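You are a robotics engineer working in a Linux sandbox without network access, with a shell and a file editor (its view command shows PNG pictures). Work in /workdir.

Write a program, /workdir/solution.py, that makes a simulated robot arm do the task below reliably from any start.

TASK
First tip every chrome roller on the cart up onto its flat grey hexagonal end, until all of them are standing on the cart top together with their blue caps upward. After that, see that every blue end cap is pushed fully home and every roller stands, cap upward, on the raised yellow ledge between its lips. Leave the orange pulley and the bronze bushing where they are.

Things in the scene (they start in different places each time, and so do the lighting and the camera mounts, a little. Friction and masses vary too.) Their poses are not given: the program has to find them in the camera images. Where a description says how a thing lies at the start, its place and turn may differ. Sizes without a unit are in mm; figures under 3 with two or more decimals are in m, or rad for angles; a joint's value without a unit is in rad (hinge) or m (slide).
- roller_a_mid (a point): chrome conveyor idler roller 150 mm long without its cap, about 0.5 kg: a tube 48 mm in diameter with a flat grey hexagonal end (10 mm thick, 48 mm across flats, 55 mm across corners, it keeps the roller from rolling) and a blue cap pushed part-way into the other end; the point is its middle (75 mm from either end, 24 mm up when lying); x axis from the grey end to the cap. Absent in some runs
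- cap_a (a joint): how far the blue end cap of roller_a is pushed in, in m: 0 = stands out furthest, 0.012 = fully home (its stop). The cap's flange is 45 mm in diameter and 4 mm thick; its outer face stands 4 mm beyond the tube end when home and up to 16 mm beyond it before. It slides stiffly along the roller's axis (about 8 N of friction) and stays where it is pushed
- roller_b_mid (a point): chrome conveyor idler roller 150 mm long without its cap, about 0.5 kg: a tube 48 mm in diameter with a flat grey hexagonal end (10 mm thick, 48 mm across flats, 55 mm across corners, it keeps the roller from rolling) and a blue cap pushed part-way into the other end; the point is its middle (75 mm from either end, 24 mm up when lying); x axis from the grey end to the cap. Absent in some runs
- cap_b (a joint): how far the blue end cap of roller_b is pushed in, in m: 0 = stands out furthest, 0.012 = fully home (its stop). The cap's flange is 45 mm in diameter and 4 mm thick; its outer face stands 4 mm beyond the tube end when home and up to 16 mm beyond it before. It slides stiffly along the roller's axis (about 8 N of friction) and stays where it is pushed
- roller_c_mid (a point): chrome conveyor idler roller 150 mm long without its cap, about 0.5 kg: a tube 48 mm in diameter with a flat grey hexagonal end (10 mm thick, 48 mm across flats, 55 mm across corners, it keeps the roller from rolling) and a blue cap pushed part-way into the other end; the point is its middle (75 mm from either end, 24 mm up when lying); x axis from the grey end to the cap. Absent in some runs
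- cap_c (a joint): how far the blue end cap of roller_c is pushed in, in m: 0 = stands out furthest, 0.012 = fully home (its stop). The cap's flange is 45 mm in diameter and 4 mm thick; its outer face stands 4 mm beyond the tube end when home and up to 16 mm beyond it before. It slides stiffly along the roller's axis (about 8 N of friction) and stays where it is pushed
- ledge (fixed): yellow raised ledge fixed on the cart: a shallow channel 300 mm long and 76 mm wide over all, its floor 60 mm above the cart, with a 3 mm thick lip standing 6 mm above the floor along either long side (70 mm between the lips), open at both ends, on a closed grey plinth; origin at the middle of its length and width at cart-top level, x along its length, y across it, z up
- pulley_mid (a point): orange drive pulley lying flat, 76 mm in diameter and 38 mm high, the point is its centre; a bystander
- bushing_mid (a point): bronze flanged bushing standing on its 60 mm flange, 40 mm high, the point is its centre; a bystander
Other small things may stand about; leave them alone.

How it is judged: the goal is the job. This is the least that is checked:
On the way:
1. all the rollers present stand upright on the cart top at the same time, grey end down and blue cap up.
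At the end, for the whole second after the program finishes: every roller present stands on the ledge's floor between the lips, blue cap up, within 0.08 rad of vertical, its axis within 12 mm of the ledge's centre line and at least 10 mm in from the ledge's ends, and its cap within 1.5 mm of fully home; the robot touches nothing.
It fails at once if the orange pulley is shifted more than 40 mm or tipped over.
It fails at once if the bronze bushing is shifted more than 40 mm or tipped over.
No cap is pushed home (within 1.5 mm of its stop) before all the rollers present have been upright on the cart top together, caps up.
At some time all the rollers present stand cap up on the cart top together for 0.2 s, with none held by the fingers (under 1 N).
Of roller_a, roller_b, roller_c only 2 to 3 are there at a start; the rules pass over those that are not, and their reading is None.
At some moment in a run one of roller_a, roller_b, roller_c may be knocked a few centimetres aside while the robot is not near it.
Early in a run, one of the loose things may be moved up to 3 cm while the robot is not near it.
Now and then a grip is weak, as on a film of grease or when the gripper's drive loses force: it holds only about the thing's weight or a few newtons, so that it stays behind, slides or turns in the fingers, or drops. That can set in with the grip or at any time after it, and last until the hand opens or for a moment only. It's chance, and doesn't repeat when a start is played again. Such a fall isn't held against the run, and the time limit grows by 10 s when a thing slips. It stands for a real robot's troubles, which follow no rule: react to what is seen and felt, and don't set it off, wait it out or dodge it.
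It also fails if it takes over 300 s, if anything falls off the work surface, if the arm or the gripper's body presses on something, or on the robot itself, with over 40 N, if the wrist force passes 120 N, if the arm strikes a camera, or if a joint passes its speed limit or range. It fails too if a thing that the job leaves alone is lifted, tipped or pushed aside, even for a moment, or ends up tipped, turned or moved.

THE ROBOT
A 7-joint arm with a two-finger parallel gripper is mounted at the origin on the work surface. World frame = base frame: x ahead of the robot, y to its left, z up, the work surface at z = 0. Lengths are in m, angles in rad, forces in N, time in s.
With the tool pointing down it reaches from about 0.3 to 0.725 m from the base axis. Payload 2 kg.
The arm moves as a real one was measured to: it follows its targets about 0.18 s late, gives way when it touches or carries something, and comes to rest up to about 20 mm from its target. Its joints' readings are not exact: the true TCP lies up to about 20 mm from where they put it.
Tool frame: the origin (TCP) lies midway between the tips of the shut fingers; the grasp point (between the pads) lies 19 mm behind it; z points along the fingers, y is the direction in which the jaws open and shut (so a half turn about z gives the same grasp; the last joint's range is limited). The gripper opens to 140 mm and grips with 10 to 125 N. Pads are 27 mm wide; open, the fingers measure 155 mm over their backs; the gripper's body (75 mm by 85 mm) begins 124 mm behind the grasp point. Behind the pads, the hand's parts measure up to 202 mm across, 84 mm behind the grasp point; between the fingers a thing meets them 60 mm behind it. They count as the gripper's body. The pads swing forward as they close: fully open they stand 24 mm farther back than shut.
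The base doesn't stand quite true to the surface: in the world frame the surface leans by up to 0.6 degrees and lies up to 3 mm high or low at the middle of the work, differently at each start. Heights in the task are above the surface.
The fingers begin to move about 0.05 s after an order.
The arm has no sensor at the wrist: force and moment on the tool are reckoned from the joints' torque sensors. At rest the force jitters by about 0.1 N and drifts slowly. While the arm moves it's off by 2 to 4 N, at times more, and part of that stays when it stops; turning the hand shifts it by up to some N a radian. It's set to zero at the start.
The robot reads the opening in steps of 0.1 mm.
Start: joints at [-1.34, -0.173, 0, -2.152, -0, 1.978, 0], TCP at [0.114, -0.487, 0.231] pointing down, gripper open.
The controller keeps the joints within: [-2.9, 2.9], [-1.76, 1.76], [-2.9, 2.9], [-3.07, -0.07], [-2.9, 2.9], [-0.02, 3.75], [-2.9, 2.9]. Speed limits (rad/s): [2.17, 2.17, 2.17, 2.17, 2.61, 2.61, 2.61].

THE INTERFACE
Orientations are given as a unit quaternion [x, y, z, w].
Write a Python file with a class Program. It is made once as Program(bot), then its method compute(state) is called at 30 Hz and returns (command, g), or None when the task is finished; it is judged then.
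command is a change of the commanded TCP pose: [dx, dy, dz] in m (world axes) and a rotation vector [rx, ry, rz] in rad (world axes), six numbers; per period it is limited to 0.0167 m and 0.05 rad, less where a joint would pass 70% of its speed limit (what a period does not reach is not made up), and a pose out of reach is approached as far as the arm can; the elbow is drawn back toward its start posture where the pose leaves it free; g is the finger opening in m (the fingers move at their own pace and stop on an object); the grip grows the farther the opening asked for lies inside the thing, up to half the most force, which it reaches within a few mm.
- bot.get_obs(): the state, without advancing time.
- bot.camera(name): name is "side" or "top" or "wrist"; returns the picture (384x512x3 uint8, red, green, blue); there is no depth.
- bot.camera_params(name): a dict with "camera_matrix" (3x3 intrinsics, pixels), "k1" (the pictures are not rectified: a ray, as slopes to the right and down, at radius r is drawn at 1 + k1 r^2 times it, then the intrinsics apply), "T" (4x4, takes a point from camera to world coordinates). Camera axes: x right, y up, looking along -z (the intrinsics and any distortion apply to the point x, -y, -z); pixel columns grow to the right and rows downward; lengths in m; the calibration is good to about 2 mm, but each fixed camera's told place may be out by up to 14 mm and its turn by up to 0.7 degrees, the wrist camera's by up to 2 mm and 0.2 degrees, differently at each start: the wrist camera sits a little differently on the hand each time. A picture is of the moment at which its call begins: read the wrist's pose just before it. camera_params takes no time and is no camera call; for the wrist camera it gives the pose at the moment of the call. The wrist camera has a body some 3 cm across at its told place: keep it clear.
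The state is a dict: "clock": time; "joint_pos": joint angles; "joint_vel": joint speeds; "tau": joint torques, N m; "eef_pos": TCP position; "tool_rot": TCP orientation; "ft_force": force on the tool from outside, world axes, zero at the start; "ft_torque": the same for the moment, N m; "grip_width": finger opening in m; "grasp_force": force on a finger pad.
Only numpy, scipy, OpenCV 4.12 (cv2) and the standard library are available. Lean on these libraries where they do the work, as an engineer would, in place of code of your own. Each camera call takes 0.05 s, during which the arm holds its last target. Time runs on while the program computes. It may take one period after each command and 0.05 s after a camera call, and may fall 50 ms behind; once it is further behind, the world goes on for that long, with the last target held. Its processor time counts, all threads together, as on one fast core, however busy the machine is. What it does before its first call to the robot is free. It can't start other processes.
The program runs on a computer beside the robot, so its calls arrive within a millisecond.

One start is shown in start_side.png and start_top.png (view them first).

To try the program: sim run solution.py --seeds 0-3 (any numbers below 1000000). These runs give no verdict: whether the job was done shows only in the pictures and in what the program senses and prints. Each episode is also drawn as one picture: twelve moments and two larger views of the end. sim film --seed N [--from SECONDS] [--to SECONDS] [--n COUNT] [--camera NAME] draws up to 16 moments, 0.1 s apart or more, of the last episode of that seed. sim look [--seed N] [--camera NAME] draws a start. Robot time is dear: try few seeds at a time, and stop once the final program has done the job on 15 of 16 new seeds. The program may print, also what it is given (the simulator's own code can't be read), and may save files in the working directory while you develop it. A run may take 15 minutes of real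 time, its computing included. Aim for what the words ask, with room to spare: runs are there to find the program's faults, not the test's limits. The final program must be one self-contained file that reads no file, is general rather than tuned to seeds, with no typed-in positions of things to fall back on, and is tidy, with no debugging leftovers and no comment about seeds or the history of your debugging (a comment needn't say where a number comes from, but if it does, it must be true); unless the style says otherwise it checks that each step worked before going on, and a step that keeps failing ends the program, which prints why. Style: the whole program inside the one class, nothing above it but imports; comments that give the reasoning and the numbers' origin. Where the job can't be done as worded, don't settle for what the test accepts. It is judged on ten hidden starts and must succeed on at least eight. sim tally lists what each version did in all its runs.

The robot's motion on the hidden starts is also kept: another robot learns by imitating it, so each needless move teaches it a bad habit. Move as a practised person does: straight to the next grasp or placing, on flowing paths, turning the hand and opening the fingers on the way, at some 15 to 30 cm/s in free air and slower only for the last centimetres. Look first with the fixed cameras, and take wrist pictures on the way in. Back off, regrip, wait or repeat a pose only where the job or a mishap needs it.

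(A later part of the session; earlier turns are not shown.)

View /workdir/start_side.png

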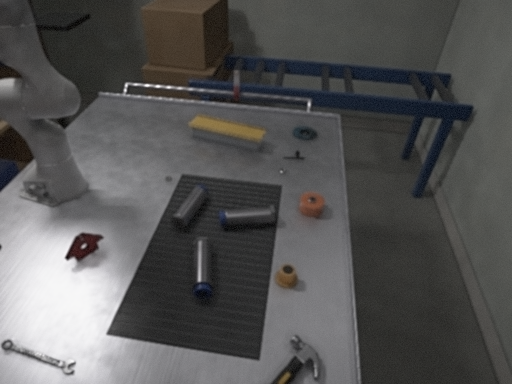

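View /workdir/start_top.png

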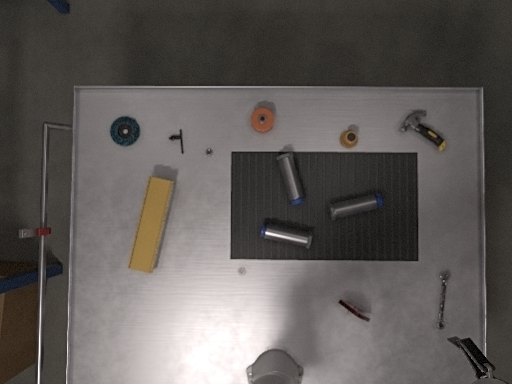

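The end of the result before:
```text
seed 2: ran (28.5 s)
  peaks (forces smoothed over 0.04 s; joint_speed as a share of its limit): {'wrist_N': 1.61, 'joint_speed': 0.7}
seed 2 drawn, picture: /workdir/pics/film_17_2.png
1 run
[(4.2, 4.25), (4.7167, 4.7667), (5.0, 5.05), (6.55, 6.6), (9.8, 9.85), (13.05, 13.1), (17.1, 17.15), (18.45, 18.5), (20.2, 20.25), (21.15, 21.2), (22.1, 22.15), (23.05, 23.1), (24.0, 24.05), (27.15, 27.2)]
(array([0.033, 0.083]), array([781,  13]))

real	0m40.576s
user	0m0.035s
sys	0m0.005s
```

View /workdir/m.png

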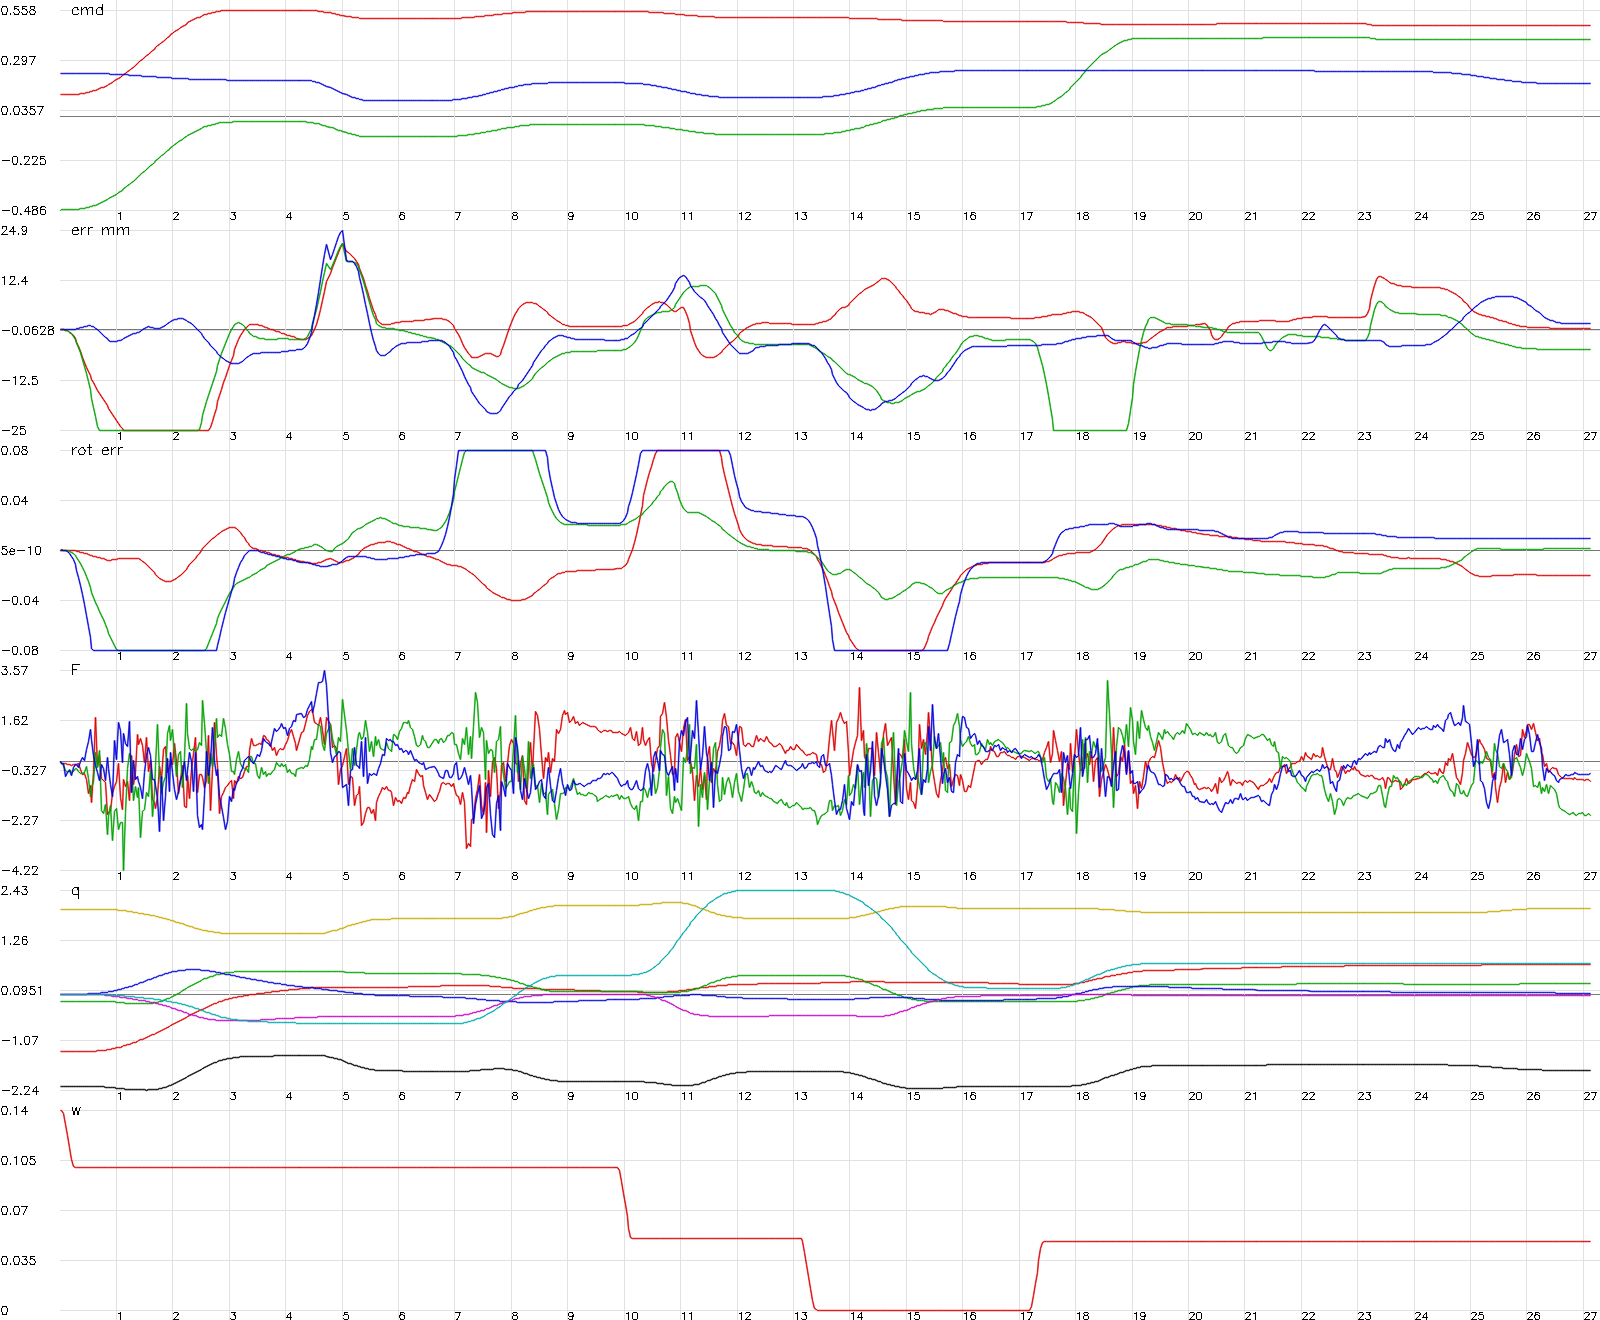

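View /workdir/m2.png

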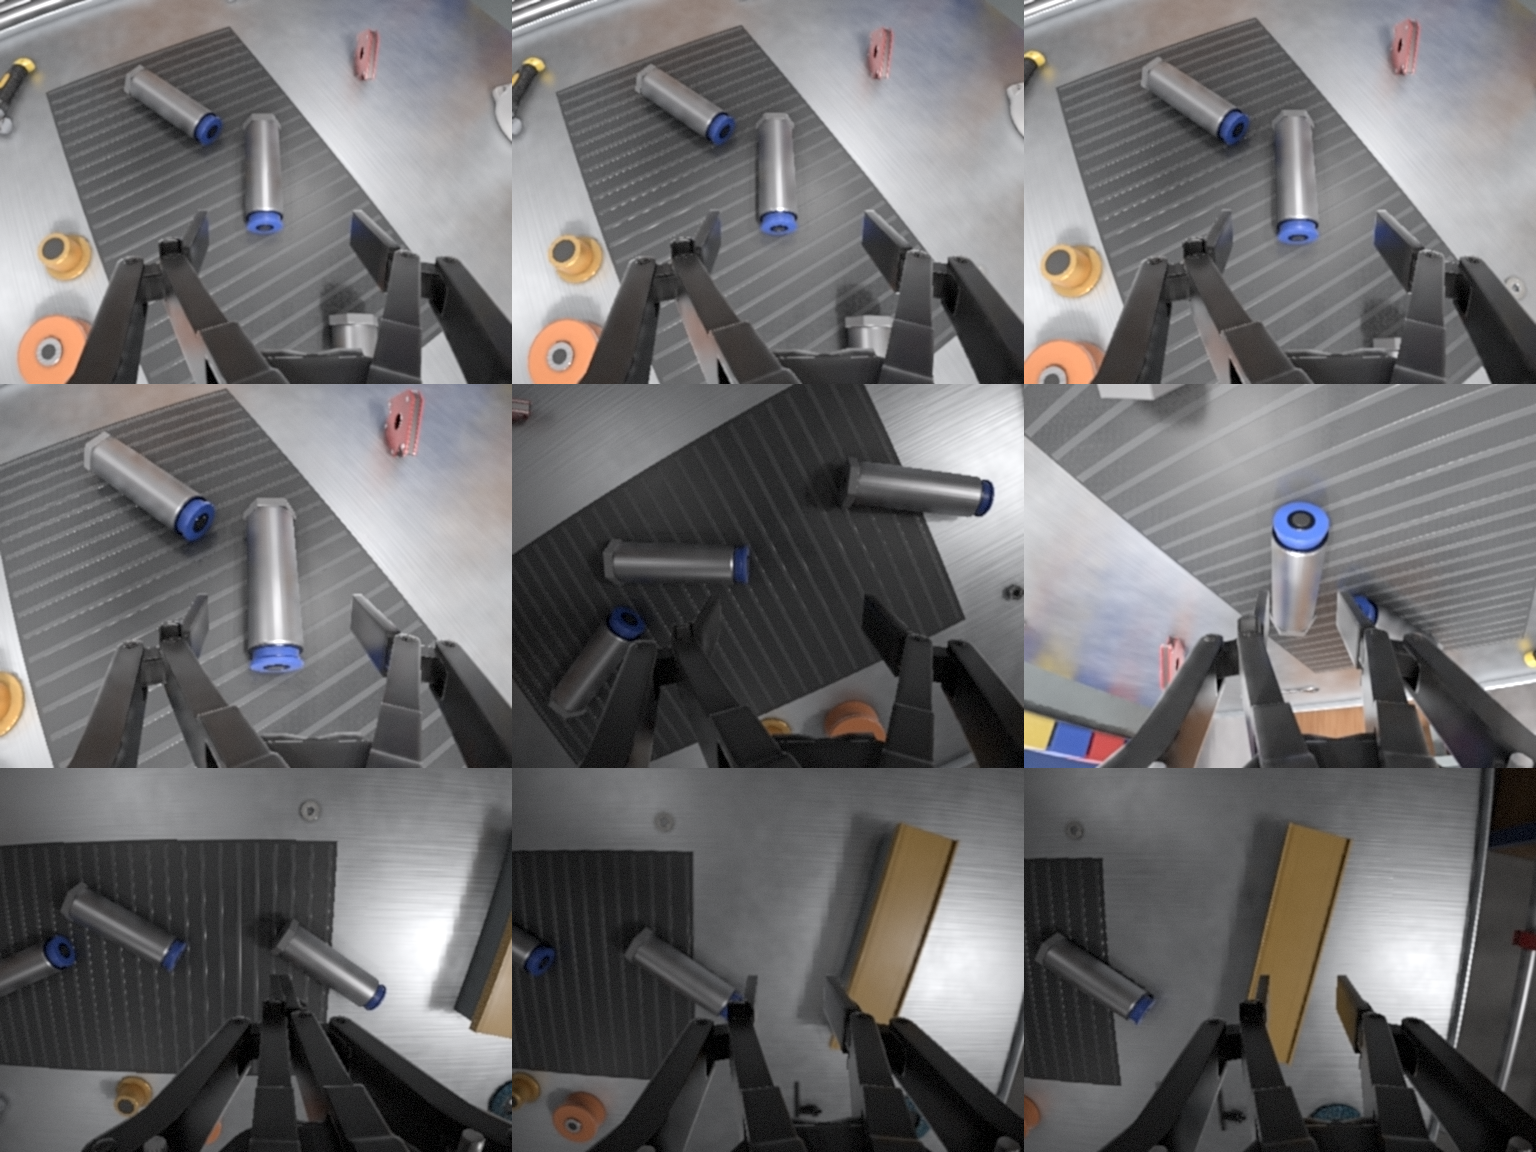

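```bash
cd /workdir; python3 - <<'E'
import pickle,cv2,numpy as np
L,P=pickle.load(open('data/probe1.pkl','rb'))
rows=[]
for i,(u,v) in [(3,(275,260)),(5,(277,150)),(4,(225,180)),(4,(105,245)),(6,(165,180))]:
    c=P[i][2][v-48:v+48,u-48:u+48].astype(np.float32)
    R,G,B=c.transpose(2,0,1)
    a=np.clip((B-np.maximum(R,G))*2.5,0,255);b=np.clip((B-np.maximum(R,G))/(B+12)*450,0,255)
    rows.append(np.vstack([c[...,::-1],np.dstack([a]*3),np.dstack([b]*3)]))
cv2.imwrite('m.png',cv2.resize(np.hstack(rows).astype(np.uint8),None,fx=4,fy=4,interpolation=cv2.INTER_NEAREST))
ims=[]
for s in range(7,17):
    d=pickle.load(open(f'data/s{s}.pkl','rb'));ims.append(np.vstack([d['top'][1][80:300,90:450],d['side'][1][80:360,60:420]])[...,::-1])
cv2.imwrite('m2.png',np.vstack([np.hstack(ims[:5]),np.hstack(ims[5:])]))
E
```

View /workdir/m.png

View /workdir/m2.png

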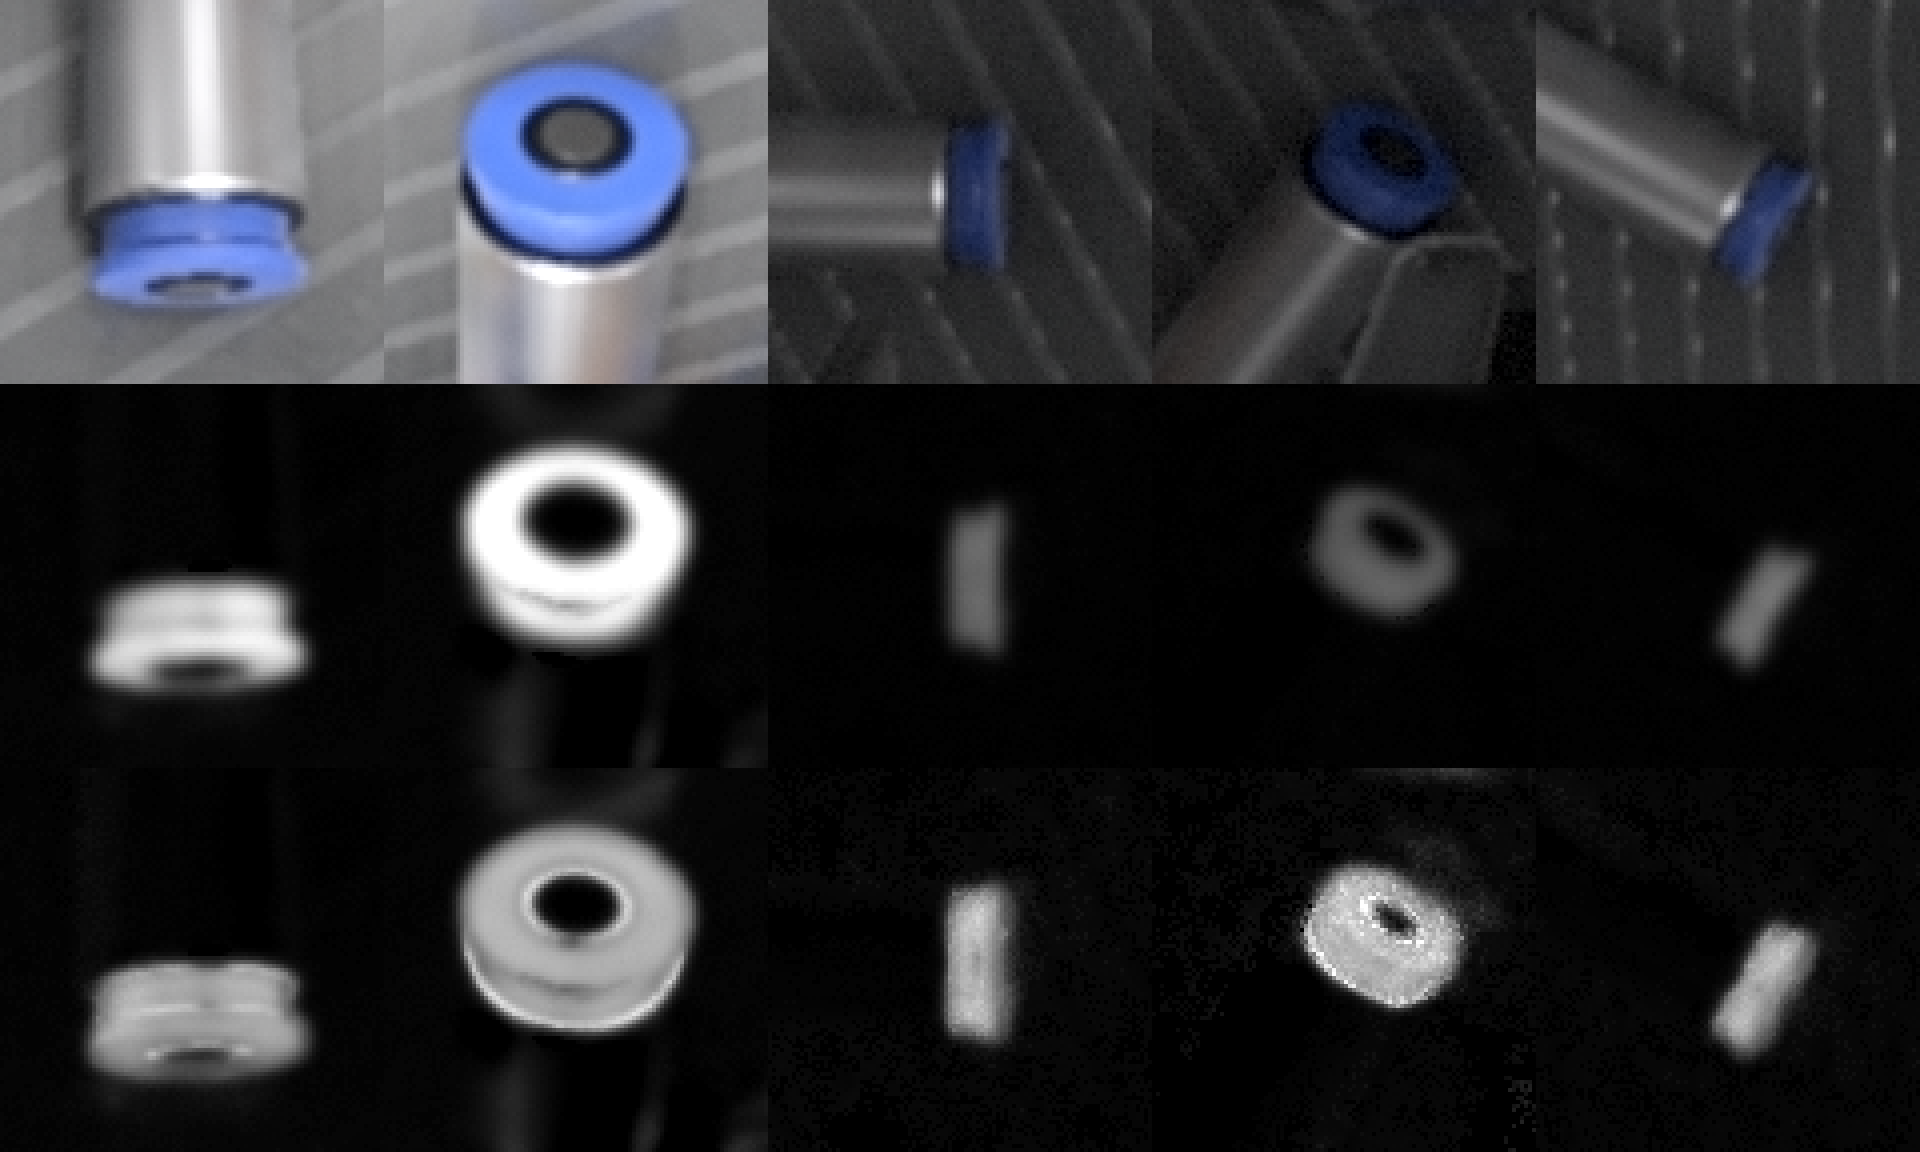

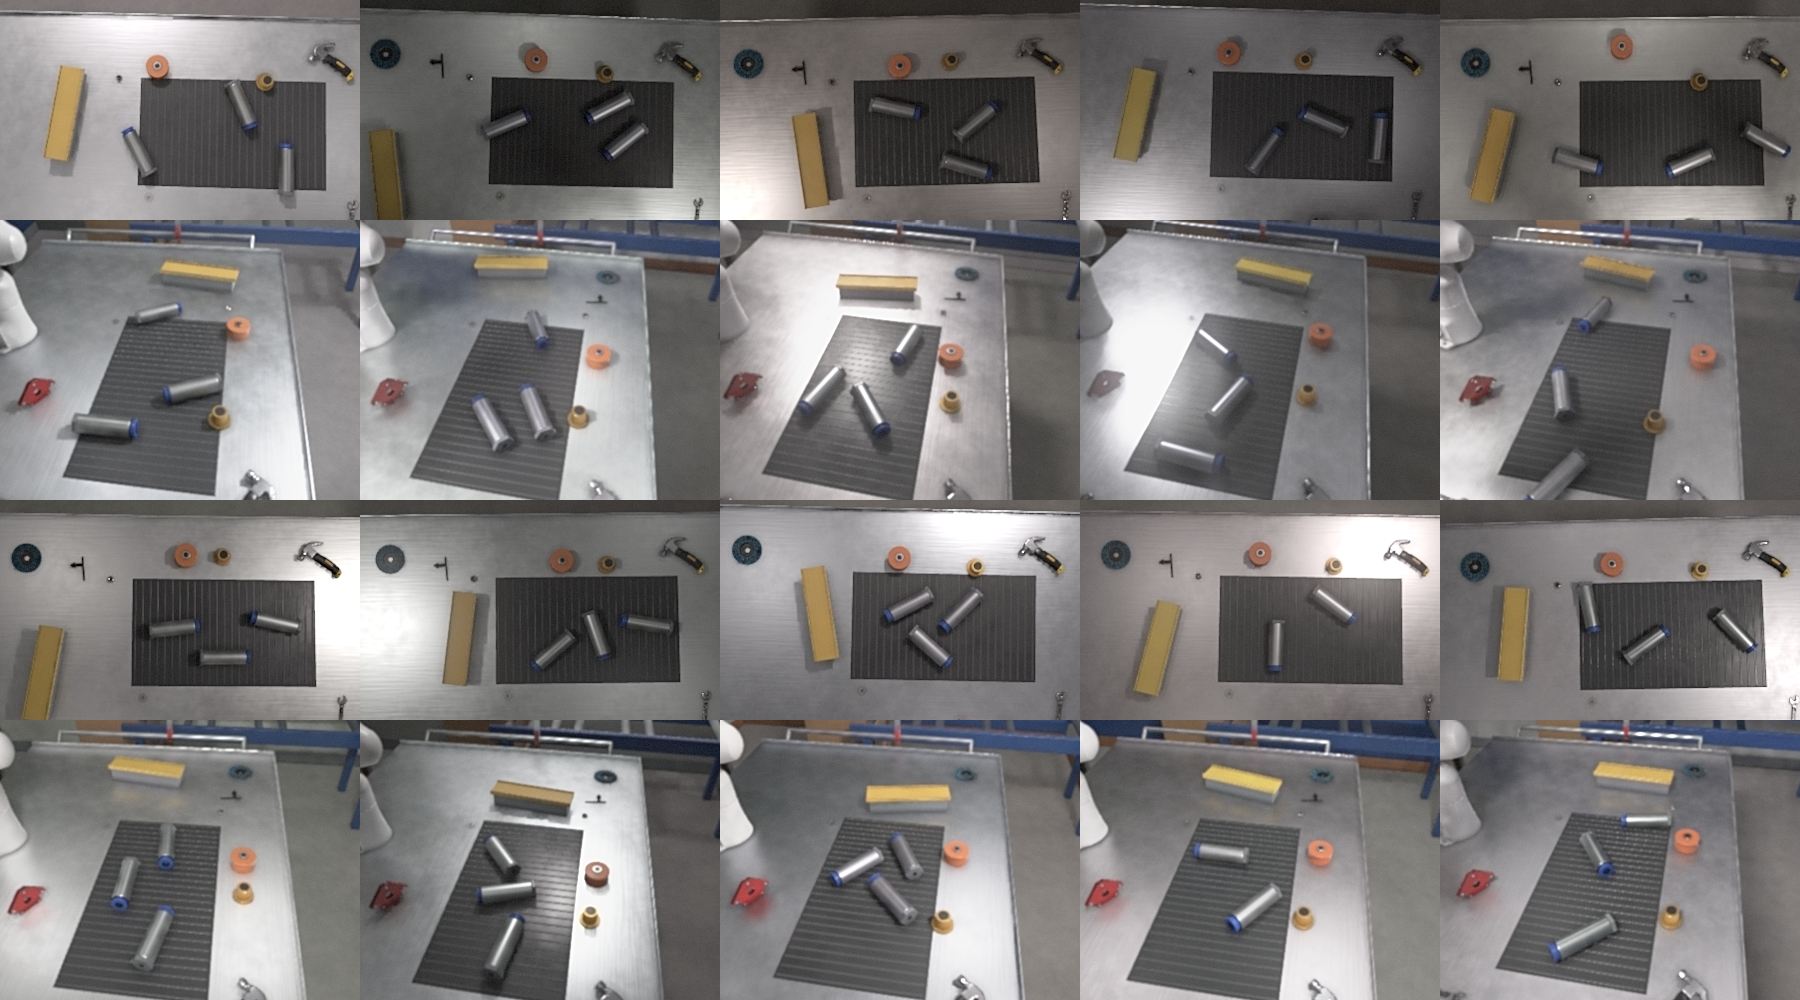

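```bash
cd /workdir; cat > dev/p_head.py <<'E'
import itertools
from types import SimpleNamespace

import cv2
import numpy as np
from scipy.optimize import least_squares, linear_sum_assignment
from scipy.spatial.transform import Rotation


class Program:
    """Stand the rollers up, press their caps home and put them on the ledge.

    A lying roller is gripped at its middle with the hand leaning over its cap, so that a quarter
    turn about the jaw axis stands it up. Once all stand, each cap is pressed with the shut
    fingertips, and the roller is gripped from above and carried to the ledge.

    The fixed cameras give the plan. They and the joint readings are each out by up to 2 cm, so
    every grasp and placing is aimed with wrist pictures taken on the way in, and heights are felt.

    The jaw axis is always level, so a hand pose is (x, y, z, yaw, tilt); a positive tilt leans the
    wrist toward tool x. A roller is the centre of its cap's `face`, its `axis` toward the cap, and
    how far the face stands `out` of the tube. The steps are generators that yield once a period
    and raise Mishap when a check fails.
    """

    class Mishap(Exception):
        """A step did not have the result it should have."""

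    # Sizes from the task description, in m.
    HALF, RADIUS, FOOT_RADIUS = 0.075, 0.024, 0.0275
    CAP_RADIUS, CAP_HOME, CAP_OUT = 0.0225, 0.004, 0.016
    LEDGE_HALF, LEDGE_FLOOR, LEDGE_LIP = np.array([0.150, 0.038]), 0.060, 0.066
    LAG = 0.18      # s by which the arm follows its target
    OPEN = 0.088    # 20 mm to spare on either side of the tube
    GRIP = 0.036    # far enough inside the tube for the full grip
    SHUT = 0.003    # fingertips together without squeezing
    UP = np.array([0.0, 0.0, 1.0])
    # An outline in a picture is described by how far it reaches in each of these directions.
    FAN = np.c_[np.cos(np.arange(16) * np.pi / 8), np.sin(np.arange(16) * np.pi / 8)]
    RING = np.c_[np.cos(np.arange(48) * np.pi / 24), np.sin(np.arange(48) * np.pi / 24)]

E
cat > dev/p_vision.py <<'E'
    # ---------------------------------------------------------------- pictures

    def look(self, name):
        """Take a picture, with the camera's and the hand's pose at that moment."""
        state = self.bot.get_obs()
        params = self.bot.camera_params(name)
        pose = np.array(params["T"])
        view = SimpleNamespace(
            name=name, rgb=self.bot.camera(name), K=np.array(params["camera_matrix"]),
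            k1=params["k1"], eye=pose[:3, 3], axes=pose[:3, :3] * [1, -1, -1],
            tcp=np.array(state["eef_pos"]), tool=Rotation.from_quat(state["tool_rot"]).as_matrix())
        # Outlines mean nothing at the picture's border or where the fingers cut them off.
        view.hidden = np.ones(view.rgb.shape[:2], np.uint8)
        view.hidden[3:-3, 3:-3] = 0
        if name == "wrist":
            gap, tip = state["grip_width"] / 2, -self.pad_setback(state["grip_width"])
            pad = list(itertools.product((-0.014, 0.014), (gap, gap + 0.008), (tip, tip - 0.065)))
            links = [*itertools.product((-0.018, 0.018), (gap, gap + 0.033), [tip - 0.066]),
                     *itertools.product((-0.020, 0.020), (0.005, 0.070), [-0.160])]
            for part, side in itertools.product((pad, links), (-1, 1)):
                self.hide(view, view.tcp + np.multiply(part, [1, side, 1]) @ view.tool.T)
        return view

    def hide(self, view, corners):
        """Mark the pixels behind a convex body, and a rim as wide as the picture's blur."""
        hull = cv2.convexHull(self.pixels(view, self.slopes(view, corners)).astype(np.int32))
        cv2.fillConvexPoly(view.hidden, hull, 1)
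        cv2.polylines(view.hidden, [hull], True, 1, 5)

    @staticmethod
    def slopes(view, points):
        """World points as ray slopes to the right and down."""
        local = (points - view.eye) @ view.axes
        return local[..., :2] / np.maximum(local[..., 2:], 0.01)

    @staticmethod
    def pixels(view, slopes):
        # The radius is capped outside the picture, where the lens formula would fold back.
        gain = 1 + view.k1 * np.minimum((slopes ** 2).sum(-1, keepdims=True), 2)
        return slopes * gain * np.diag(view.K)[:2] + view.K[:2, 2]

    @staticmethod
    def undistort(view, pixels):
        pixels = np.array(pixels, float).reshape(-1, 1, 2)
        return cv2.undistortPoints(pixels, view.K, np.array([view.k1, 0, 0, 0]))[:, 0]

    @staticmethod
    def at_height(view, slopes, z):
        """Where rays meet the level plane at height z."""
        rays = slopes @ view.axes[:, :2].T + view.axes[:, 2]
        return view.eye + rays * (z - view.eye[2]) / np.minimum(rays[..., 2:], -1e-3)

    def visible(self, view, slopes):
        limit = np.array(view.hidden.shape[::-1]) - 1
        column, row = np.clip(self.pixels(view, slopes), 0, limit).round().astype(int).T
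        return view.hidden[row, column] == 0

    # ---------------------------------------------------------------- finding the rollers

    def blue_blobs(self, view):
        """The outline (reach along FAN, in slopes) of every patch that has the caps' colour."""
        red, green, blue = cv2.split(view.rgb)
        excess = cv2.subtract(blue, cv2.max(red, green))
        # The threshold grows with the brightness, since the exposure varies widely.
        mask = (cv2.blur(excess, (3, 3)) > 5 + blue // 9).astype(np.uint8)
        _, labels, stats, _ = cv2.connectedComponentsWithStats(mask)
        blobs = []
        for label in 1 + np.argsort(-stats[1:, 4])[:12]:
            x, y, width, height, area = stats[label]
            x, y = max(x - 3, 0), max(y - 3, 0)
            box = np.s_[y:y + height + 6, x:x + width + 6]
            own = labels[box] == label
            r, g, b = view.rgb[box][own].mean(0)
            if not 8 <= area < 20000 or b - g < 1.2 * (g - r):  # specks, walls, teal things
                continue
            # A blurred edge lies where the colour has half its strength.
            near = cv2.dilate(own.astype(np.uint8), np.ones((5, 5), np.uint8))
            fine = cv2.resize(excess[box] * near, None, fx=4, fy=4)
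            inside = (fine > 0.5 * np.percentile(excess[box][own], 65)).astype(np.uint8)
            contours, _ = cv2.findContours(inside, cv2.RETR_EXTERNAL, cv2.CHAIN_APPROX_SIMPLE)
            if contours:
                hull = cv2.convexHull(max(contours, key=cv2.contourArea))[:, 0]
                edge = self.undistort(view, (hull - 1.5) / 4 + [x, y])
                blobs.append((edge @ self.FAN.T).max(0))
        return blobs

    def cap_points(self, view, face, axis, out):
        """Slopes of the flange's two rims and of the near half of the stem's root."""
        near = view.eye - face - (view.eye - face) @ axis * axis
        near /= np.linalg.norm(near)
        ring = self.RING @ np.array([np.cross(axis, near), near])
        rim = face + self.CAP_RADIUS * ring
        root = face - out * axis + 0.02 * ring[:25]  # the stem is a little thinner than the flange
        return self.slopes(view, np.vstack([rim, rim - self.CAP_HOME * axis, root]))

    def compare(self, view, blob, roller):
        """Slide a supposed roller, level, onto a blob; give it with its outline's misfit in m."""
        face = self.at_height(view, blob @ self.FAN / 8, roller.face[2])
        depth = (face - view.eye) @ view.axes[:, 2]
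        if not 0.05 < depth < 2:
            return roller, np.inf
        for _ in range(2):
            points = self.cap_points(view, face, roller.axis, roller.out)
            reach = points @ self.FAN.T
            free = self.visible(view, points[reach.argmax(0)])
            if free.sum() < 11:
                return roller, np.inf
            error = (blob - reach.max(0))[free]
            move = np.linalg.lstsq(self.FAN[free], error, rcond=None)[0]
            face = self.at_height(view, self.slopes(view, face) + move, face[2])
        misfit = np.sqrt(np.mean((error - self.FAN[free] @ move) ** 2)) * depth
        return SimpleNamespace(face=face, axis=roller.axis, out=roller.out, free=free), misfit

    def heading(self, view, face, yaws, rise=0.0):
        """The best axis, among the yaws, for a tube lying behind the cap face.

        Along a tube the brightness is even; across it, it falls from the middle to both edges.
        """
        level = np.sqrt(1 - rise ** 2)
        axes = np.c_[level * np.cos(yaws), level * np.sin(yaws), np.full(len(yaws), rise)]
        across = np.cross(axes, view.eye - face)
        across /= np.linalg.norm(across, axis=1, keepdims=True)
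        grid = (face - axes[:, None, None] * np.linspace(0.03, 0.135, 9)[:, None, None]
                + across[:, None, None] * np.linspace(-0.03, 0.03, 21)[:, None])
        where = self.pixels(view, self.slopes(view, grid.reshape(-1, 3))).astype(np.float32)
        strips = cv2.remap(view.rgb, where.reshape(-1, 21, 2), None, cv2.INTER_LINEAR)
        strips = np.log(strips[..., 1] + 10.0).reshape(len(yaws), 9, 21)
        edges = np.maximum(strips[..., 2:4].min(2), strips[..., 17:19].min(2))
        crown = np.clip(strips[..., 6:15].mean(2) - edges, -0.3, 0.3).mean(1)
        steps = np.clip(np.diff(strips), -0.15, 0.15)
        even = (np.abs(steps.mean(1)) - steps.std(1)).mean(1)
        return axes[np.argmax(crown + 4 * even)]

    def lying_at(self, view, blob, height, out):
        """A lying roller that explains a blob, and its misfit."""
        face = self.at_height(view, blob @ self.FAN / 8, height)
        size = (blob[:8] + blob[8:]).max() * ((face - view.eye) @ view.axes[:, 2])
        if not 0.03 < size < 0.07:
            return None, np.inf
        axis = self.heading(view, face, np.radians(np.arange(0, 360, 4)))
        roller, misfit = self.compare(view, blob, SimpleNamespace(face=face, axis=axis, out=out))
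        yaws = self.yaw_of(axis) + np.radians(np.arange(-8, 9))
        roller.axis = self.heading(view, roller.face, yaws)
        return roller, misfit

    def sightings(self, view):
        """Every roller in a picture: lying or standing, on the cart or on the ledge."""
        wrist = view.name == "wrist"
        floor = self.floor if wrist else 0.0
        ledge = self.ledge if wrist else self.ledge_from_top
        outs = {self.CAP_HOME if r.pressed else self.CAP_OUT for r in self.rollers}
        found = []
        for blob in self.blue_blobs(view):
            options = []
            for base, out in itertools.product((0, self.LEDGE_FLOOR), outs or {self.CAP_OUT}):
                top = (floor + base + 2 * self.HALF + out) * self.UP
                trials = [self.compare(view, blob, SimpleNamespace(face=top, axis=self.UP, out=out))]
                if view.name != "side" and base == 0:  # from the side it is often hidden
                    trials.append(self.lying_at(view, blob, floor + self.RADIUS, out))
                for roller, misfit in trials:
                    if misfit < 0.004 and np.hypot(*roller.face[:2]) < 0.9:
                        over = np.all(np.abs(self.on_ledge(self.middle(roller), ledge))
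                                      < self.LEDGE_HALF + (0.06 if view.name == "side" else 0.01))
                        if over == (base > 0):
                            roller.misfit = misfit
                            options.append(roller)
            if options:
                found.append(min(options, key=lambda r: r.misfit))
        return found

    def fit_cap(self, roller, shots, hinge=None):
        """Refine a roller from its cap's outline in wrist pictures; it may turn about `hinge`."""
        last = shots[-1][0]

        def axis(x):
            if hinge is None:
                return roller.axis
            return np.cos(x[4]) * roller.axis + np.sin(x[4]) * np.cross(hinge, roller.axis)

        # Outlines are good to about a pixel. An earlier picture may also be shifted as a whole,
        # because the arm's own error changes as it moves and turns.
        weights = []
        for view, _, free in shots:
            drift = (0.015 * np.linalg.norm(view.eye - last.eye)
                     + 0.006 * np.linalg.norm(view.axes - last.axes))
            shift = self.FAN[free] * drift / np.linalg.norm(view.eye - roller.face)
            spread = np.eye(free.sum()) / view.K[0, 0] ** 2 + shift @ shift.T
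            weights.append(np.linalg.inv(np.linalg.cholesky(spread)))

        def residuals(x):
            parts = [(x - start) / [0.03, 0.03, 0.02, 0.001, 0.3]]
            for (view, blob, free), weight in zip(shots, weights):
                reach = (self.cap_points(view, x[:3], axis(x), x[3]) @ self.FAN.T).max(0)
                parts.append(weight @ (reach - blob)[free])
            return np.concatenate(parts)

        start = np.r_[roller.face, roller.out, 0]
        x = least_squares(residuals, start, x_scale=[1, 1, 1, 1, 20], max_nfev=4).x
        roller.face, roller.axis = x[:3], axis(x)
        roller.out = np.clip(x[3], self.CAP_HOME, self.CAP_OUT)

    # ---------------------------------------------------------------- the ledge and the bystanders

    def yellow_edge(self, view):
        """Slopes of the unhidden outline of the largest yellow patch, or None."""
        red, green, blue = cv2.split(view.rgb)
        excess = cv2.subtract(cv2.min(red, green), blue)
        excess[cv2.subtract(red, green) > cv2.add(excess, 5)] = 0  # orange
        strong = excess[excess > 10 + green // 5]
        if len(strong) < 300:
            return None
        # Somewhat under half strength, because the lips are more shaded than the floor.
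        mask = (excess > 0.4 * np.median(strong)).astype(np.uint8) & (excess > green // 8)
        mask = cv2.morphologyEx(mask, cv2.MORPH_CLOSE, np.ones((3, 3), np.uint8))
        contours, _ = cv2.findContours(mask, cv2.RETR_EXTERNAL, cv2.CHAIN_APPROX_NONE)
        edge = self.undistort(view, max(contours, key=cv2.contourArea)[::3])
        edge = edge[self.visible(view, edge)]
        return edge if len(edge) > 30 else None

    def fit_ledge(self, ledge, shots, height_doubt):
        """Refine the ledge's (x, y, z, yaw); also give the share of the last outline that fits."""
        def distances(x, view, edge):
            # The outline is that of the lips' top or the channel's underside, whichever is wider.
            both = [self.on_ledge(self.at_height(view, edge, x[2] + z), x)
                    for z in (self.LEDGE_LIP, self.LEDGE_FLOOR - 0.004)]
            half_pixel = 0.5 * (view.eye[2] - x[2]) / view.K[0, 0]  # contours run inside the edge
            return (np.abs(both) - self.LEDGE_HALF).max(2).min(0) + half_pixel

        def residuals(x):
            parts = [distances(x, view, edge) * 0.5 ** age
                     for age, (view, edge) in enumerate(reversed(shots))]
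            return np.concatenate([*parts, 0.003 * (x - ledge) / [0.03, 0.03, height_doubt, 0.03]])

        x = ledge
        for loss, scale in (("soft_l1", 0.004), ("cauchy", 0.0015)):
            x = least_squares(residuals, x, loss=loss, f_scale=scale, max_nfev=7).x
        return x, np.mean(np.abs(distances(x, *shots[-1])) < 0.004)

    def find_clutter(self, view):
        """Points on whatever else stands out from the cart in the top picture."""
        small = cv2.resize(view.rgb, None, fx=0.5, fy=0.5, interpolation=cv2.INTER_AREA)
        ground = cv2.medianBlur(small, 25)
        odd = np.abs(np.log((small + 10.0) / (ground + 10.0))).max(2) > 0.4
        pixels = 2 * np.argwhere(odd)[:, ::-1] + 0.5
        points = self.at_height(view, self.undistort(view, pixels), 0.02)
        keep = (np.hypot(*points.T[:2]) < 0.9) & (np.hypot(*points.T[:2]) > 0.2)
        keep &= np.linalg.norm(points - self.at_height(view, self.slopes(view, view.tcp), 0.02),
                               axis=1) > 0.2  # the hand itself
        keep &= (np.abs(self.on_ledge(points, self.ledge)) - self.LEDGE_HALF).max(1) > 0.06
        for roller in self.rollers:  # with room for its shadow
            keep &= self.distance_to(roller, points) > 0.025
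        return np.unique((points[keep] / 0.01).round(), axis=0) * 0.01

    # ---------------------------------------------------------------- geometry

    @staticmethod
    def yaw_of(vector):
        return np.arctan2(vector[1], vector[0])

    @staticmethod
    def wrap(angle):
        return (angle + np.pi) % (2 * np.pi) - np.pi

    @staticmethod
    def pad_setback(opening):
        """The pads swing back on an arc as they open, 24 mm at the full 140 mm."""
        return 0.024 * (opening / 0.14) ** 2

    @staticmethod
    def on_ledge(points, ledge):
        """Points as (along, across) the ledge."""
        c, s = np.cos(ledge[3]), np.sin(ledge[3])
        return (points[..., :2] - ledge[:2]) @ np.array([[c, -s], [s, c]])

    @staticmethod
    def upright(roller):
        return roller.axis[2] > 0.9

    def middle(self, roller):
        return roller.face - (roller.out + self.HALF) * roller.axis

    def foot(self, roller):
        return roller.face - (roller.out + 2 * self.HALF) * roller.axis

    def distance_to(self, roller, points):
        """Distance of points from a roller's surface."""
        offset = points - (roller.face + self.foot(roller)) / 2
        along = offset @ roller.axis
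        side = np.sqrt(np.maximum((offset ** 2).sum(-1) - along ** 2, 0)) - self.RADIUS
        return np.maximum(side, np.abs(along) - self.HALF - roller.out / 2)

E
cat dev/p_head.py dev/p_vision.py > dev/vis.py
cat > dev/tv.py <<'E'
import sys,pickle,time;sys.path.insert(0,'dev')
from vis import *
np.set_printoptions(precision=4,suppress=True)
class B:
    def get_obs(s): return s.d['obs']
    def camera_params(s,n): return s.d[n][0]
    def camera(s,n): return s.d[n][1]
P=Program();P.bot=B();ims=[]
def draw(v,rs,im,k=1):
    for r in rs:
        a=P.pixels(v,P.slopes(v,np.array([r.face,P.foot(r)])));a=((a+.5)*k-.5).round().astype(int)
        cv2.line(im,a[0],a[1],(0,255,0),1)
for s in list(range(1,17))+[2]:
    P.bot.d=pickle.load(open(f'data/s{s}.pkl','rb'));P.rollers=[];P.floor=0
    t=time.process_time()
    v=P.look('top');e=P.yellow_edge(v)
    pts=P.at_height(v,e,.063)[:,:2];c,(w,h),a=cv2.minAreaRect(pts.astype(np.float32))
    yaw=(np.radians(a+(90 if h>w else 0))+np.pi/2)%np.pi-np.pi/2
    P.ledge,sh=P.fit_ledge(np.r_[c,0,yaw],[(v,e)],.001);P.ledge_from_top=P.ledge
    P.rollers=P.sightings(v);cl=P.find_clutter(v)
    print(s,P.ledge,round(sh,2),[(round(r.misfit*1e3,1)) for r in P.rollers],len(cl),round(time.process_time()-t,3))
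    im=cv2.resize(v.rgb[...,::-1],None,fx=1.3,fy=1.3);draw(v,P.rollers,im,1.3)
    for p in P.pixels(v,P.slopes(v,cl)): cv2.circle(im,(p*1.3).astype(int),0,(0,0,255))
    ims.append(im[110:450,120:600])
cv2.imwrite('m.png',np.vstack([np.hstack(ims[i:i+4]) for i in(0,4,8,12)]))
for r in P.rollers: r.pressed=False;print(r.face,P.yaw_of(r.axis))
L,PP=pickle.load(open('data/probe1.pkl','rb'));shots=[];ls=[]
for i,(o,p,im,_) in enumerate(PP):
    P.bot.d={'obs':o,'wrist':(p,im)};t=time.process_time();v=P.look('wrist')
    f=P.sightings(v);print(i,round(time.process_time()-t,3))
    for r in f:
        b=min(P.blue_blobs(v),key=lambda b:np.linalg.norm(b@P.FAN/8-P.slopes(v,r.face)))
        f0=r.face;P.fit_cap(r,[(v,b,r.free)]);print('   ',f0,round(r.misfit*1e3,1),'single',r.face,round(r.out,4),round(P.yaw_of(r.axis),3),r.free.sum())
        if np.linalg.norm(r.face[:2]-[.53,-.07])<.05 and i<4:
            shots.append((v,b,r.free));t=time.process_time();P.fit_cap(r,shots);print('      multi',r.face,r.out,time.process_time()-t)
    if i>6:
        e=P.yellow_edge(v);ls.append((v,e));t=time.process_time();print('  ledge',P.fit_ledge(P.ledge,[(v,e)],.02),P.fit_ledge(P.ledge,ls[-3:],.02),time.process_time()-t)
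E
OMP_NUM_THREADS=1 python3 dev/tv.py
```

View /workdir/m.png

```text
1 [0.482  0.27   0.0003 0.2237] 1.0 [np.float64(2.7), np.float64(3.3), np.float64(3.3)] 467 0.03
2 [ 0.4868  0.4181  0.0001 -0.2083] 1.0 [np.float64(0.9), np.float64(1.4), np.float64(3.2)] 555 0.025
3 [0.5235 0.2543 0.0002 0.0473] 0.99 [np.float64(1.5), np.float64(2.7)] 560 0.028
4 [ 0.4563  0.4439  0.0001 -0.224 ] 1.0 [np.float64(2.4), np.float64(2.8), np.float64(1.9)] 566 0.029
5 [ 0.4581  0.3046  0.0001 -0.1141] 1.0 [np.float64(2.2), np.float64(2.5), np.float64(3.8)] 561 0.026
6 [ 0.5633  0.3006  0.0003 -0.0572] 1.0 [np.float64(3.8)] 454 0.026
7 [ 0.5891  0.384   0.0001 -0.1278] 1.0 [np.float64(2.7), np.float64(2.3), np.float64(1.8), np.float64(3.3)] 382 0.026
8 [0.39   0.4548 0.0261 0.139 ] 1.0 [np.float64(2.2), np.float64(2.2), np.float64(2.8)] 748 0.031
9 [0.4735 0.294  0.0003 0.1323] 1.0 [np.float64(2.2), np.float64(3.6), np.float64(3.3)] 597 0.029
10 [ 0.5653  0.3965  0.0001 -0.1832] 1.0 [np.float64(2.5), np.float64(1.9), np.float64(1.9)] 507 0.025
11 [ 0.454   0.4252  0.0003 -0.2304] 1.0 [np.float64(2.4), np.float64(2.2), np.float64(2.7)] 633 0.028
12 [ 0.4105  0.433   0.0001 -0.1645] 0.99 [np.float64(1.7), np.float64(2.9), np.float64(3.2)] 741 0.023
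13 [ 0.5295  0.2701  0.     -0.1189] 1.0 [np.float64(1.0), np.float64(2.8), np.float64(3.3), np.float64(3.9)] 437 0.026
14 [0.5705 0.259  0.0002 0.1864] 1.0 [np.float64(1.5), np.float64(1.7), np.float64(2.0), np.float64(3.4)] 538 0.028
15 [ 0.4738  0.3422  0.0206 -0.2288] 1.0 [np.float64(2.3)] 495 0.023
16 [ 0.5447  0.3471  0.0002 -0.0808] 1.0 [np.float64(3.2), np.float64(1.7), np.float64(2.0), np.float64(3.3)] 618 0.027
2 [ 0.4868  0.4181  0.0001 -0.2083] 1.0 [np.float64(0.9), np.float64(1.4), np.float64(3.2)] 555 0.024
[ 0.5239 -0.2305  0.024 ] 1.9547687622336491
[ 0.5321 -0.064   0.024 ] 1.064650843716541
[0.5898 0.2183 0.024 ] 1.0122909661567112
0 0.013
    [ 0.5331 -0.0775  0.024 ] 0.9 single [ 0.5307 -0.0812  0.0133] 0.0154 1.03 16
      multi [ 0.5308 -0.0812  0.0138] 0.015122539801367206 0.0021930219999999334
    [ 0.522  -0.2461  0.024 ] 0.8 single [ 0.5213 -0.2486  0.0211] 0.0155 1.902 16
1 0.012
    [ 0.5329 -0.0777  0.024 ] 0.9 single [ 0.5301 -0.0816  0.0121] 0.0155 1.047 16
      multi [ 0.5305 -0.0812  0.0138] 0.015053089809871592 0.0036418430000000335
    [ 0.5218 -0.2463  0.024 ] 0.6 single [ 0.5213 -0.248   0.0219] 0.0156 1.902 16
2 0.014
    [ 0.5323 -0.0769  0.024 ] 1.1 single [ 0.5291 -0.0807  0.0114] 0.0153 1.047 16
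      multi [ 0.5303 -0.08    0.016 ] 0.014599499393469157 0.004927173999999868
    [ 0.5212 -0.2453  0.024 ] 0.7 single [ 0.5207 -0.247   0.0223] 0.0155 1.92 16
3 0.009
    [ 0.5311 -0.0746  0.024 ] 1.4 single [ 0.5285 -0.0772  0.0103] 0.0149 1.03 16
      multi [ 0.5296 -0.0768  0.0175] 0.01395210423678418 0.0066793259999999854
    [ 0.5213 -0.2433  0.024 ] 0.8 single [ 0.5209 -0.2449  0.0225] 0.0152 1.92 16
4 0.011
    [ 0.5328 -0.0805  0.024 ] 2.3 single [ 0.5368 -0.0877 -0.0116] 0.0147 1.047 16
5 0.011
    [ 0.529  -0.0856  0.024 ] 0.5 single [ 0.5306 -0.082   0.0281] 0.0155 1.03 16
6 0.011
    [ 0.5225 -0.2466  0.024 ] 0.5 single [ 0.5221 -0.2454  0.0259] 0.0158 1.955 16
    [ 0.5347 -0.0789  0.024 ] 1.9 single [ 0.5424 -0.088  -0.0071] 0.0152 1.03 16
7 0.005
  ledge (array([ 0.4967,  0.4096,  0.0011, -0.2174]), np.float64(1.0)) (array([ 0.4967,  0.4096,  0.0011, -0.2174]), np.float64(1.0)) 0.009804996999999815
8 0.006
    [0.5988 0.2014 0.024 ] 2.5 single [ 0.6178  0.1819 -0.0192] 0.0158 0.925 16
  ledge (array([ 0.4966,  0.4088,  0.0088, -0.2195]), np.float64(1.0)) (array([ 0.496 ,  0.4097,  0.0026, -0.2164]), np.float64(1.0)) 0.011991668999999927
9 0.006
    [0.5982 0.2018 0.024 ] 1.9 single [ 0.6122  0.187  -0.009 ] 0.0158 0.942 16
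  ledge (array([ 0.4969,  0.4086,  0.0098, -0.2197]), np.float64(1.0)) (array([ 0.4964,  0.4092,  0.006 , -0.2179]), np.float64(1.0)) 0.014113872000000027
10 0.006
    [0.5986 0.2014 0.024 ] 2.5 single [ 0.6168  0.1816 -0.0189] 0.0158 0.942 16
  ledge (array([ 0.4969,  0.4087,  0.0102, -0.2205]), np.float64(1.0)) (array([ 0.4969,  0.4086,  0.01  , -0.2204]), np.float64(1.0)) 0.014194671000000048
11 0.006
    [0.5984 0.2015 0.024 ] 2.1 single [ 0.6141  0.1844 -0.0128] 0.0159 0.942 16
  ledge (array([ 0.4966,  0.409 ,  0.0092, -0.219 ]), np.float64(1.0)) (array([ 0.4967,  0.4089,  0.0095, -0.2195]), np.float64(1.0)) 0.0145288910000001
12 0.008
    [0.599  0.2008 0.024 ] 2.5 single [ 0.6171  0.1815 -0.0179] 0.0158 0.942 16
  ledge (array([ 0.4968,  0.4088,  0.0098, -0.2197]), np.float64(1.0)) (array([ 0.4968,  0.4088,  0.0098, -0.2197]), np.float64(1.0)) 0.014775450999999995
13 0.005
    [0.5989 0.2015 0.024 ] 2.6 single [ 0.6204  0.18   -0.018 ] 0.0157 0.942 15
  ledge (array([ 0.4956,  0.4096,  0.0088, -0.2153]), np.float64(1.0)) (array([ 0.4959,  0.4093,  0.0093, -0.2168]), np.float64(1.0)) 0.015215821999999823
```

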